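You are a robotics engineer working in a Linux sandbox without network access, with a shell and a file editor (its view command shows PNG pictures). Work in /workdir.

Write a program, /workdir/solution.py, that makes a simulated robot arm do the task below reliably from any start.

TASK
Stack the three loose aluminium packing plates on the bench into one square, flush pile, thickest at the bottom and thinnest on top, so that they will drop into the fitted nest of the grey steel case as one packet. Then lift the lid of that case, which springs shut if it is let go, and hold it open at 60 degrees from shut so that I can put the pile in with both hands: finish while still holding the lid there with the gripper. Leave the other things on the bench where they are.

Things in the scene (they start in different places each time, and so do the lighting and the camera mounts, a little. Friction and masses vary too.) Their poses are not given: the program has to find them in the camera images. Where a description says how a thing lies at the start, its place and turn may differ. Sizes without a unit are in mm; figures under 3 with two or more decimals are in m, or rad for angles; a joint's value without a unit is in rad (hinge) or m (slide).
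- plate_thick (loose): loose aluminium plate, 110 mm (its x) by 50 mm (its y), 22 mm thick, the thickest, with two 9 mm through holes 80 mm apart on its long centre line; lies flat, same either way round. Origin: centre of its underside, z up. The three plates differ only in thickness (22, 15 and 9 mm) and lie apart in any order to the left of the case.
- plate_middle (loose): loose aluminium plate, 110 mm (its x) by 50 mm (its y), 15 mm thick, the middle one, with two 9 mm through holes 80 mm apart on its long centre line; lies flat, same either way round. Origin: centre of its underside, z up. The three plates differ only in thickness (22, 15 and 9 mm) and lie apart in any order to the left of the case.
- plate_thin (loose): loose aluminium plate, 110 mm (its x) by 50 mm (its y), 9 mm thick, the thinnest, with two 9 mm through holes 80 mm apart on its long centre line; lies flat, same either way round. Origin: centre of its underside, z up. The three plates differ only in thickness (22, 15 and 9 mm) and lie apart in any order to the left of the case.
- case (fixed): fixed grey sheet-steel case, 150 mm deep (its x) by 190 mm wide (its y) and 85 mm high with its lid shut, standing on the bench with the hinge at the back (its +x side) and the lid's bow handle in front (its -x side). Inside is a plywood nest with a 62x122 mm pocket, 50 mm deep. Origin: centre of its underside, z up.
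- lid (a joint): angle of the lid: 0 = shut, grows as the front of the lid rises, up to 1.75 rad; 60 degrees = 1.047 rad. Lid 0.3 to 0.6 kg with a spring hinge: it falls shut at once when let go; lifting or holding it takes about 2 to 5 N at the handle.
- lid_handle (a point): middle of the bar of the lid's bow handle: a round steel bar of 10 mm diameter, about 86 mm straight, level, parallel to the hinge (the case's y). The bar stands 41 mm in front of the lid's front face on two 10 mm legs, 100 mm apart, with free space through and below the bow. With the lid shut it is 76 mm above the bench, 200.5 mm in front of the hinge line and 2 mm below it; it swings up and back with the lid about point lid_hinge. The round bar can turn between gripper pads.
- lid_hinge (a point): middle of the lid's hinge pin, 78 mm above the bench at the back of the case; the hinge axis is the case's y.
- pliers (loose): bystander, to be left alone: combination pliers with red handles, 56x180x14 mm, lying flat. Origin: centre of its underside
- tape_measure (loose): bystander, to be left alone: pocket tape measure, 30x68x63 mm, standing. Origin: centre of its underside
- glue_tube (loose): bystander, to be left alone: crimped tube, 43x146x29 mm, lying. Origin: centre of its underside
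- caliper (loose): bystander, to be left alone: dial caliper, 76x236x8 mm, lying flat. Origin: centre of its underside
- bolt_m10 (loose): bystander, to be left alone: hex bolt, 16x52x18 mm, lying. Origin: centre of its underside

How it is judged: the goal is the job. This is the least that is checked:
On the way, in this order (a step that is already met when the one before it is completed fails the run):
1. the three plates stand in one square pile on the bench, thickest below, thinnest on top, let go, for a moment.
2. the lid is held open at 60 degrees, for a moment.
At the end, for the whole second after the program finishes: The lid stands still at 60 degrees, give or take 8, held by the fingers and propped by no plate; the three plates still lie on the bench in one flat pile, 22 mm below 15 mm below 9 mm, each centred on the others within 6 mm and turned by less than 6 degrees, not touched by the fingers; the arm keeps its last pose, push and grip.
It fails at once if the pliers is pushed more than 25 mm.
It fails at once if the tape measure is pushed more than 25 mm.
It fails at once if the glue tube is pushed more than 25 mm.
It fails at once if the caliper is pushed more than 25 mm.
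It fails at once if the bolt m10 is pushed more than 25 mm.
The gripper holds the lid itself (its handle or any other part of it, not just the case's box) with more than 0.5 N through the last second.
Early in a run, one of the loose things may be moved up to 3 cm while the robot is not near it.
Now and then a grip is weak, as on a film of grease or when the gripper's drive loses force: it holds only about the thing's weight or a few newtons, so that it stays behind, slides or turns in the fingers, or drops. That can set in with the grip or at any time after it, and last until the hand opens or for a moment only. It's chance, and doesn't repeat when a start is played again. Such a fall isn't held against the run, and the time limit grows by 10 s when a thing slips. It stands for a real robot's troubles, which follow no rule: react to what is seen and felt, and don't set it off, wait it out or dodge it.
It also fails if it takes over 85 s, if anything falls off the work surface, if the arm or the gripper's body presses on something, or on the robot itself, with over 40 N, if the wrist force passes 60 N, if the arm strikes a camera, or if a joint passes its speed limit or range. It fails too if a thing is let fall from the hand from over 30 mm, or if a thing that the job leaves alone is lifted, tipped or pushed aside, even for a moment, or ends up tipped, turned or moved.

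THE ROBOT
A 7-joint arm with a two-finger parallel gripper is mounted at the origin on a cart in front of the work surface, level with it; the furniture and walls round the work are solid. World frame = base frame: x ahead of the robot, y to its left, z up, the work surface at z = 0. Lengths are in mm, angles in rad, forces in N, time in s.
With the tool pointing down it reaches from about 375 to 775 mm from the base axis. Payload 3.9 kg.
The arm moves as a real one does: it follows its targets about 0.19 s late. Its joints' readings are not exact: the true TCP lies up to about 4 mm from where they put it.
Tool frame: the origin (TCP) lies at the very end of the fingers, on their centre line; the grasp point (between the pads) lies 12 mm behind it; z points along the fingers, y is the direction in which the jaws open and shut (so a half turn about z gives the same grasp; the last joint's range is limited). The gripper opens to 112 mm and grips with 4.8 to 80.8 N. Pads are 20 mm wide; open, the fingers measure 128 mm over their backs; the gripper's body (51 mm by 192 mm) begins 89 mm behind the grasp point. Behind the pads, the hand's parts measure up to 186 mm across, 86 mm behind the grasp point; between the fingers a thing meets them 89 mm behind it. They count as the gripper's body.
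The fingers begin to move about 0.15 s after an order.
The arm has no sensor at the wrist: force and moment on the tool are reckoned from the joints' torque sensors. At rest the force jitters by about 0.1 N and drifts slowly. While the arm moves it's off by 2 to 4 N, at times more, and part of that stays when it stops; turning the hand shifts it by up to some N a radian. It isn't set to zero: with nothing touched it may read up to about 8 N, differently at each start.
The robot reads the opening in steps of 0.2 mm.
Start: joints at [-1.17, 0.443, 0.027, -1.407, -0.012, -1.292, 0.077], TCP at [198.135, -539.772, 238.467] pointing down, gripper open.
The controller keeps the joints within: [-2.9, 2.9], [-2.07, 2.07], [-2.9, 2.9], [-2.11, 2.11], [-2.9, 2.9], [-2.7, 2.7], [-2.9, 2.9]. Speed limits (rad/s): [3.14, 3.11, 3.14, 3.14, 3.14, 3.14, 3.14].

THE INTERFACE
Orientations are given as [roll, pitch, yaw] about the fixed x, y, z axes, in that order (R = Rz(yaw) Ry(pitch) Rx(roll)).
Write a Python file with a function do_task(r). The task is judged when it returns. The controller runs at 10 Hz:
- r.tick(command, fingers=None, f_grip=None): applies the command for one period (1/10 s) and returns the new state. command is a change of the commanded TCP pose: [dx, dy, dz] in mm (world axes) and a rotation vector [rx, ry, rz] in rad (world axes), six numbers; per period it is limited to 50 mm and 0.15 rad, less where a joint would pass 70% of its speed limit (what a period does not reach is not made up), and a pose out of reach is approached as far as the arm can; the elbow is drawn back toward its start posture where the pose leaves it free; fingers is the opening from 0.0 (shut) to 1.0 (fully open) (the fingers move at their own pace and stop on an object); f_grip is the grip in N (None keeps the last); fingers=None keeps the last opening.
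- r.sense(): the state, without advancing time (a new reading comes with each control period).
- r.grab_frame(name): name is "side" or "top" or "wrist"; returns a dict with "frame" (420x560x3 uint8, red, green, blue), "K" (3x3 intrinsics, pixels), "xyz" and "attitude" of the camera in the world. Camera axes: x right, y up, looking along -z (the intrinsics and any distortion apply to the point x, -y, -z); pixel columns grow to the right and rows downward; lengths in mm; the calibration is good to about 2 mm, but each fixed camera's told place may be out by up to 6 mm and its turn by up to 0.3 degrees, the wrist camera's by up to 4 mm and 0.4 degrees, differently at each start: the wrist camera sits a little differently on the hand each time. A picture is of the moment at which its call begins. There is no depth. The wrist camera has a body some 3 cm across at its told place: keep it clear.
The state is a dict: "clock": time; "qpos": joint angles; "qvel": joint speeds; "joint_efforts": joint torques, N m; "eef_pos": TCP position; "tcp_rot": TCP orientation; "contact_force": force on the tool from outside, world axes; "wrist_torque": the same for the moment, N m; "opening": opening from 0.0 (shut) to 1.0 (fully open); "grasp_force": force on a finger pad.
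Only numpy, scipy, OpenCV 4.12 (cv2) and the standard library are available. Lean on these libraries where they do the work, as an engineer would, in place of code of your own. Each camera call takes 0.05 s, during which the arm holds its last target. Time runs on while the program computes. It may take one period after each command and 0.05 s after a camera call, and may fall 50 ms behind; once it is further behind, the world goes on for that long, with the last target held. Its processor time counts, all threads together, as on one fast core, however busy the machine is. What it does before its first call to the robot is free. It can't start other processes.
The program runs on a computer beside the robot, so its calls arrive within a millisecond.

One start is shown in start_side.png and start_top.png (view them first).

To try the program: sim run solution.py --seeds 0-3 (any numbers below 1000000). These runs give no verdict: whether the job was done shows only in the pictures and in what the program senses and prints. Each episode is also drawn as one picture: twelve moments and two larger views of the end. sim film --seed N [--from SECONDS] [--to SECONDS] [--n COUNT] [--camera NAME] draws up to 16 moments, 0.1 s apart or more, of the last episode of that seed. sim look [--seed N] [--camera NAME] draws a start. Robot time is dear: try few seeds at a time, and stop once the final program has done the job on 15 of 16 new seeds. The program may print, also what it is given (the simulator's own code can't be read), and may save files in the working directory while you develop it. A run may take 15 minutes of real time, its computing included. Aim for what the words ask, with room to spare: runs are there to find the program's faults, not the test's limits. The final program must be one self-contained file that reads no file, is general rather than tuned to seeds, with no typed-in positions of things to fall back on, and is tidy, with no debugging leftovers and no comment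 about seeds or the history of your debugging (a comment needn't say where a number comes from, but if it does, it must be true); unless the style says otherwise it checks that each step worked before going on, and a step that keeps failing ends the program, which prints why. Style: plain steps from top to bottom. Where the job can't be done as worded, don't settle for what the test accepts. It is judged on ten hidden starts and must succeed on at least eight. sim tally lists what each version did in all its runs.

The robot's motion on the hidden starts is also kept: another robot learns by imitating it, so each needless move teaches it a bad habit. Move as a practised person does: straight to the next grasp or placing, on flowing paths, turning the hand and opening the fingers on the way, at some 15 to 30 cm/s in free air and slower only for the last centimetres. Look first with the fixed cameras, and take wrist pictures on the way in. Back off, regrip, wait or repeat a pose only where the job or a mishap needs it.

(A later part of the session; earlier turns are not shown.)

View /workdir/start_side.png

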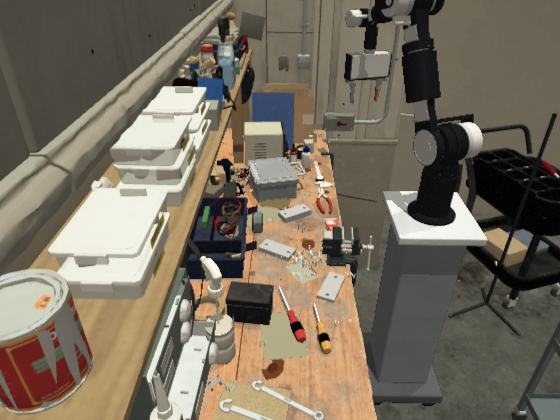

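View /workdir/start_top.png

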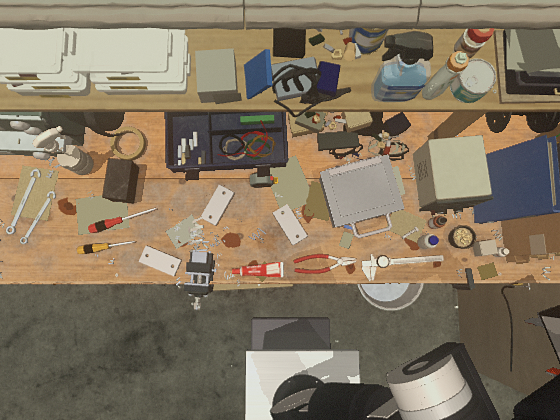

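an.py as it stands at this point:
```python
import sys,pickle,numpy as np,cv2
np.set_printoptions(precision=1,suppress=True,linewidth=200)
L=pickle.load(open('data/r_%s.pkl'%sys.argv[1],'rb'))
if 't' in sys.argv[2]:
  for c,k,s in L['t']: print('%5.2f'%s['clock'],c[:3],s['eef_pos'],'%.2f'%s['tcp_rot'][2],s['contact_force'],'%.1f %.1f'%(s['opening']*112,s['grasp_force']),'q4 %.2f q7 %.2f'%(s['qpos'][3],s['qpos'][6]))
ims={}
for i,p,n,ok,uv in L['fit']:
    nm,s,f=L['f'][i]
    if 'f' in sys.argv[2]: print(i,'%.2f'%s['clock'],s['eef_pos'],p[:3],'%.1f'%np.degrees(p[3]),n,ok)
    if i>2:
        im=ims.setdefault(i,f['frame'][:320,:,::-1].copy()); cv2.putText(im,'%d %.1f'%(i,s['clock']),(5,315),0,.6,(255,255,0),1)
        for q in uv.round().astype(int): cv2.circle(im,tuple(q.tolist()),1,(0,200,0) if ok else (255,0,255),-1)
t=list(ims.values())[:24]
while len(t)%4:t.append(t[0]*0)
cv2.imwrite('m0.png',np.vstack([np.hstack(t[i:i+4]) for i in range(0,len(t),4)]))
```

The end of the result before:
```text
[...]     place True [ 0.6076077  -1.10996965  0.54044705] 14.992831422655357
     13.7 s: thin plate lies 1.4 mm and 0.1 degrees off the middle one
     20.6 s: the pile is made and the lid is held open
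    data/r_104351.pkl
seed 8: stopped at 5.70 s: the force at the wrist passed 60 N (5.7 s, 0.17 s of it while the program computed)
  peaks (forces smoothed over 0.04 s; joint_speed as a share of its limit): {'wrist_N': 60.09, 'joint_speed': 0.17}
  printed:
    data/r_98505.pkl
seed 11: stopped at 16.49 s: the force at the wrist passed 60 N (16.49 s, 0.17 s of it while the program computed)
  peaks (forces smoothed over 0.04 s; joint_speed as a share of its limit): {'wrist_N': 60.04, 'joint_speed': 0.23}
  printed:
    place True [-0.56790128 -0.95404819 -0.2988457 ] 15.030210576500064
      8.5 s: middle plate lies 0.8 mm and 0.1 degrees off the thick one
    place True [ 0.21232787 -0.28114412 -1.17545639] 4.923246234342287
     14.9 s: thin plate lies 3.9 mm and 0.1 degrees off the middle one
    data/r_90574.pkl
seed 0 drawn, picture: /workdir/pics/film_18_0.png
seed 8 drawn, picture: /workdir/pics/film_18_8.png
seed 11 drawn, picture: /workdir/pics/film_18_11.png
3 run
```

```bash
cd /workdir; python3 an.py 98505 tf | tail -32; cp m0.png m1.png;  python3 an.py 90574 tf | tail -62
```

View /workdir/m1.png

View /workdir/m0.png

```text
 3.22 [-3.4 26.1  0. ] [542.5   6.8 237.2] -1.21 [0.9 0.1 3.2] 63.9 0.0 q4 -1.54 q7 1.35
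 3.32 [-4.7 25.9  0. ] [540.2  33.1 237.2] -1.21 [ 1.6 -0.7  0.7] 63.9 0.0 q4 -1.54 q7 1.40
 3.42 [-5.9 25.5  0. ] [536.7  59.1 237.2] -1.21 [-1.   0.1  2.1] 63.9 0.0 q4 -1.55 q7 1.45
 3.52 [-7.1 25.2  0. ] [531.9  84.9 237.2] -1.21 [ 1.4 -0.6  1.6] 63.9 0.0 q4 -1.55 q7 1.50
 3.62 [-8.3 24.7  0. ] [525.9 110.5 237.2] -1.21 [0.  0.6 1. ] 63.9 0.0 q4 -1.56 q7 1.55
 3.72 [-9.5 24.2 -2.4] [518.7 135.6 237.2] -1.21 [1.4 0.3 1.8] 63.9 0.0 q4 -1.56 q7 1.60
 3.82 [-10.7  23.7  -8.6] [510.4 160.3 236.1] -1.21 [0.  0.2 1.2] 63.9 0.0 q4 -1.57 q7 1.65
 3.92 [-11.8  23.1 -15.7] [501.1 184.6 231.8] -1.21 [0.3 2.4 1.8] 63.9 0.0 q4 -1.58 q7 1.70
 4.02 [-12.8  22.4 -20.3] [490.8 208.4 224.2] -1.21 [-0.1 -0.6  2.7] 63.9 0.0 q4 -1.60 q7 1.75
 4.12 [-13.9  21.7 -20.9] [479.5 231.7 211.1] -1.21 [-0.1 -0.6  1.2] 63.9 0.0 q4 -1.63 q7 1.80
 4.22 [-14.9  21.  -20.9] [466.5 254.7 192.5] -1.21 [-0.7  1.4  2.2] 63.9 0.0 q4 -1.66 q7 1.85
 4.32 [-15.4  19.6 -20.9] [452.2 277.4 172.2] -1.20 [ 0.9 -0.8  2.2] 63.9 0.0 q4 -1.69 q7 1.90
 4.42 [-12.5  14.6 -20.9] [436.8 299.6 151.4] -1.20 [0.2 0.7 2.5] 63.9 0.0 q4 -1.72 q7 1.95
 4.57 [ -7.2   8.  -20.3] [416.7 323.9 122.8] -1.20 [-2.2  0.9  1.8] 63.9 0.0 q4 -1.76 q7 2.02
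 4.67 [ -2.4   2.9 -15.7] [409.1 333.4 107.1] -1.20 [0.2 0.5 2.9] 63.9 0.0 q4 -1.78 q7 2.04
 4.77 [-0.5  1.  -8.6] [403.6 339.5  90.7] -1.19 [-1.   0.9  1.3] 63.9 0.0 q4 -1.79 q7 2.06
 4.92 [-0.3  0.9 -3.6] [400.  342.6  72.4] -1.19 [ 0.2 -0.   2. ] 63.9 0.0 q4 -1.81 q7 2.06
 5.02 [ 0.2  0.5 -4.1] [399.8 342.4  65.6] -1.19 [-0.3  0.1  2.7] 63.9 0.0 q4 -1.81 q7 2.06
 5.12 [ 0.1  0.1 -7.5] [400.3 342.3  60.5] -1.19 [ 0.4 -0.4  2.8] 63.9 0.0 q4 -1.81 q7 2.06
 5.22 [ 0.   0.  -9.7] [400.8 342.3  54.4] -1.18 [0.8 0.3 3.5] 63.9 0.0 q4 -1.82 q7 2.06
 5.32 [  0.   0. -10.] [401.1 342.   46.3] -1.18 [ 0.9 -2.3  1.8] 63.9 0.0 q4 -1.82 q7 2.05
 5.42 [ 0.   0.  -9.7] [400.6 342.1  36.7] -1.18 [ 0.1 -0.7  3.4] 63.9 0.0 q4 -1.82 q7 2.05
 5.52 [ 0.   0.  -7.5] [400.2 342.1  26.8] -1.18 [0.2 0.9 1.6] 63.9 0.0 q4 -1.83 q7 2.05
 5.62 [ 0.   0.  -4.1] [399.9 342.   17.9] -1.18 [-0.1  0.4  0.4] 63.9 0.0 q4 -1.83 q7 2.05
2 0.15 [ 198.1 -539.4  237.8] [ 574.7 -120.7   85. ] -12.5 46 True
2 0.15 [ 198.1 -539.4  237.8] [489.5  92.3  15. ] 135.5 72 True
2 0.15 [ 198.1 -539.4  237.8] [509.8 247.6  15. ] 82.9 69 True
2 0.15 [ 198.1 -539.4  237.8] [411.5 311.2  15. ] 111.2 60 True
3 4.47 [429.3 309.5 141. ] [410.1 315.3  15.1] 112.2 42 True
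3 4.47 [429.3 309.5 141. ] [410.1 315.2  15.3] 112.2 44 True
4 4.82 [401.7 341.3  83.4] [411.1 314.8  15.9] 112.2 43 True
4 4.82 [401.7 341.3  83.4] [411.1 314.8  15.9] 112.2 43 True
12.68 [-10.    8.7   0. ] [485.  272.1  95.8] 1.18 [ 1.2  2.4 -5.1] 49.5 30.0 q4 -1.66 q7 -0.57
12.78 [-9.9  7.7  0. ] [476.2 280.4  95.7] 1.28 [ 0.7  2.8 -1. ] 49.5 30.0 q4 -1.68 q7 -0.63
12.88 [-7.7  5.5  0. ] [466.7 288.8  95.8] 1.38 [ 0.5  5.9 -2. ] 49.5 30.0 q4 -1.70 q7 -0.70
12.97 [-4.3  2.9 -3.7] [457.9 296.   95.8] 1.47 [ 0.7  4.9 -3.8] 49.5 30.0 q4 -1.71 q7 -0.76
13.07 [ -1.2   0.8 -10.5] [451.4 301.2  94.4] 1.54 [-0.7  6.1 -1.5] 49.5 30.0 q4 -1.72 q7 -0.81
13.18 [  0.    0.  -12.6] [448.2 304.6  90.8] 1.58 [-0.7  4.1 -0.8] 49.5 30.0 q4 -1.74 q7 -0.84
13.28 [ 0.   0.  -8.3] [446.1 308.6  83.3] 1.60 [-1.7  4.5 -1.1] 49.5 30.0 q4 -1.75 q7 -0.86
13.38 [ 0.   0.  -4.8] [443.5 310.6  71.9] 1.61 [-1.3  3.9 -3.1] 49.5 30.0 q4 -1.76 q7 -0.86
13.47 [ 0.   0.  -3.5] [442.9 309.4  62.7] 1.62 [ 0.5  4.5 -2.9] 49.5 30.0 q4 -1.76 q7 -0.87
13.57 [ 0.   0.  -1.9] [443.2 308.5  56.8] 1.62 [-1.5  4.  -2.9] 49.5 30.0 q4 -1.76 q7 -0.87
13.68 [ 0.   0.  -1.3] [443.2 308.4  53.2] 1.62 [-0.8  3.5 -2.8] 49.5 30.0 q4 -1.77 q7 -0.87
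13.78 [ 0.   0.  -1.3] [443.  308.6  51. ] 1.62 [-0.9  3.7 -3.4] 49.5 30.0 q4 -1.77 q7 -0.87
13.88 [ 0.   0.  -1.3] [442.9 308.7  49.4] 1.62 [-1.2  4.1 -3.8] 49.5 30.0 q4 -1.77 q7 -0.88
13.97 [ 0.   0.  -1.3] [442.8 308.7  47.9] 1.62 [-0.4  3.9 -2.4] 49.5 30.0 q4 -1.77 q7 -0.88
14.07 [ 0.   0.  -1.3] [442.8 308.8  46.6] 1.62 [-0.3  4.5  0.2] 49.5 30.0 q4 -1.77 q7 -0.88
14.18 [ 0.  0. -1.] [442.7 308.8  45.3] 1.62 [-0.1  5.1  2.5] 49.5 30.0 q4 -1.77 q7 -0.88
14.28 [0.  0.  3.4] [442.5 308.7  44.2] 1.62 [-0.   6.1  3.4] 49.5 30.0 q4 -1.77 q7 -0.89
14.38 [0. 0. 0.] [442.1 308.4  44. ] 1.62 [-0.7  4.9 -0.6] 52.1 0.0 q4 -1.77 q7 -0.89
14.47 [0. 0. 0.] [441.7 308.1  44.1] 1.62 [-0.8  4.7 -0.4] 63.0 0.0 q4 -1.77 q7 -0.89
14.57 [0.  0.  2.7] [441.4 307.8  44.3] 1.62 [-0.5  3.9 -0.4] 70.8 0.0 q4 -1.77 q7 -0.89
14.68 [0.  0.  9.3] [441.2 307.7  45.3] 1.62 [-0.3  4.7  0.7] 71.7 0.0 q4 -1.76 q7 -0.90
14.78 [ 0.   0.  15.9] [440.6 307.2  48.4] 1.62 [ 0.3  4.4 -0.6] 72.0 0.0 q4 -1.76 q7 -0.90
14.88 [ 0.   0.  18.6] [440.9 307.5  59.3] 1.62 [-0.7  5.5 -0.9] 72.0 0.0 q4 -1.75 q7 -0.90
15.03 [ 0.5 -6.6 15.9] [442.6 308.5  82.5] 1.62 [-0.2  4.6 -2.2] 72.0 0.0 q4 -1.73 q7 -0.91
15.18 [  0.7 -13.1   5.9] [441.8 306.3 100.8] 1.62 [-0.   6.  -0.4] 65.8 0.0 q4 -1.72 q7 -0.92
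15.28 [ 0.3 -6.5 -7.3] [442.8 301.3 109. ] 1.62 [-0.9  4.5  0.2] 64.2 0.0 q4 -1.72 q7 -0.93
15.38 [  0.    0.  -12.7] [444.7 292.5 111.3] 1.62 [-0.4  4.   0.8] 63.9 0.0 q4 -1.72 q7 -0.94
15.47 [  0.    0.  -10.3] [444.9 286.2 106.5] 1.62 [-1.2  4.  -0.7] 63.9 0.0 q4 -1.74 q7 -0.95
15.57 [ 0.   0.  -8.9] [445.3 284.5  97.6] 1.61 [ 0.4  6.2 -1.6] 63.9 0.0 q4 -1.75 q7 -0.95
15.68 [ 0.   0.  -9.2] [445.  283.1  86.1] 1.61 [ 0.4  4.7 -0.9] 63.9 0.0 q4 -1.76 q7 -0.96
15.78 [ 0.   0.  -8.9] [445.1 281.8  75.3] 1.61 [ 0.7  2.2 -0.4] 63.9 0.0 q4 -1.77 q7 -0.96
15.88 [ 0.   0.  -6.9] [445.4 280.7  65.5] 1.61 [0.  2.8 0.5] 63.9 0.0 q4 -1.78 q7 -0.96
15.97 [ 0.   0.  -3.8] [445.4 280.2  57. ] 1.61 [-0.9  5.  -2.1] 63.9 0.0 q4 -1.78 q7 -0.96
16.07 [ 0.   0.  -1.1] [444.8 280.9  50.9] 1.61 [-0.4  4.5 -1.7] 63.9 0.0 q4 -1.79 q7 -0.96
16.18 [0. 0. 0.] [444.4 281.5  47.4] 1.61 [ 0.8  3.6 -1.7] 63.9 0.0 q4 -1.79 q7 -0.96
16.27 [0. 0. 0.] [444.2 282.1  46.1] 1.61 [ 0.4  4.2 -1.6] 61.3 0.0 q4 -1.79 q7 -0.96
16.38 [0. 0. 0.] [444.1 282.3  45.8] 1.61 [-0.   4.3  0.1] 50.4 0.7 q4 -1.79 q7 -0.96
16.48 [0. 0. 0.] [444.3 282.2  46.6] 1.61 [-14.2   1.1  68.6] 38.8 35.4 q4 -1.79 q7 -0.97
2 0.15 [ 198.1 -539.4  237.8] [ 574.7 -137.    85. ] 5.4 53 True
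2 0.15 [ 198.1 -539.4  237.8] [502.4 215.1  15. ] 40.1 72 True
2 0.15 [ 198.1 -539.4  237.8] [499.5  39.3  15. ] 82.6 72 True
2 0.15 [ 198.1 -539.4  237.8] [429.5 316.   15. ] 91.4 60 True
3 2.58 [ 496.  -169.5  237.6] [506.1  41.3  19.4] 84.0 45 True
3 2.58 [ 496.  -169.5  237.6] [505.8  44.2  16.5] 84.1 48 True
4 3.42 [510.9  21.9 120.9] [509.6  44.8  18.8] 83.9 60 True
4 3.42 [510.9  21.9 120.9] [509.6  44.8  19. ] 83.9 62 True
5 6.38 [465.2 248.1  99.1] [471.2 234.6 108.2] 88.7 18 False
5 6.38 [465.2 248.1  99.1] [429.1 316.8  26. ] 90.4 9 False
5 6.38 [465.2 248.1  99.1] [442.6 298.6  26. ] 92.6 27 True
6 8.53 [441.3 296.5  55.9] [443.2 298.1  42.9] 92.5 28 True
6 8.53 [441.3 296.5  55.9] [443.2 298.1  43.1] 92.5 29 True
7 9.68 [505.2 237.8 103.6] [505.6 212.8  11.5] 40.2 24 False
7 9.68 [505.2 237.8 103.6] [513.5 219.3  11.1] 40.4 56 True
8 9.82 [513.4 233.   87. ] [513.4 219.7   9.7] 40.5 49 True
8 9.82 [513.4 233.   87. ] [513.4 219.7   9.7] 40.5 49 True
9 12.47 [501.5 256.6  95.4] [498.  238.9 102.6] 54.9 17 False
9 12.47 [501.5 256.6  95.4] [443.5 297.6  43.1] 93.9 15 False
9 12.47 [501.5 256.6  95.4] [443.2 293.9  43. ] 92.7 25 True
10 14.93 [441.4 307.8  67.3] [443.4 293.   49.9] 92.8 23 True
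10 14.93 [441.4 307.8  67.3] [443.2 297.8  50.4] 92.6 28 True
11 15.07 [442.4 308.   89. ] [443.4 297.8  51.2] 92.5 33 True
11 15.07 [442.4 308.   89. ] [443.4 297.8  50.9] 92.7 32 True
```

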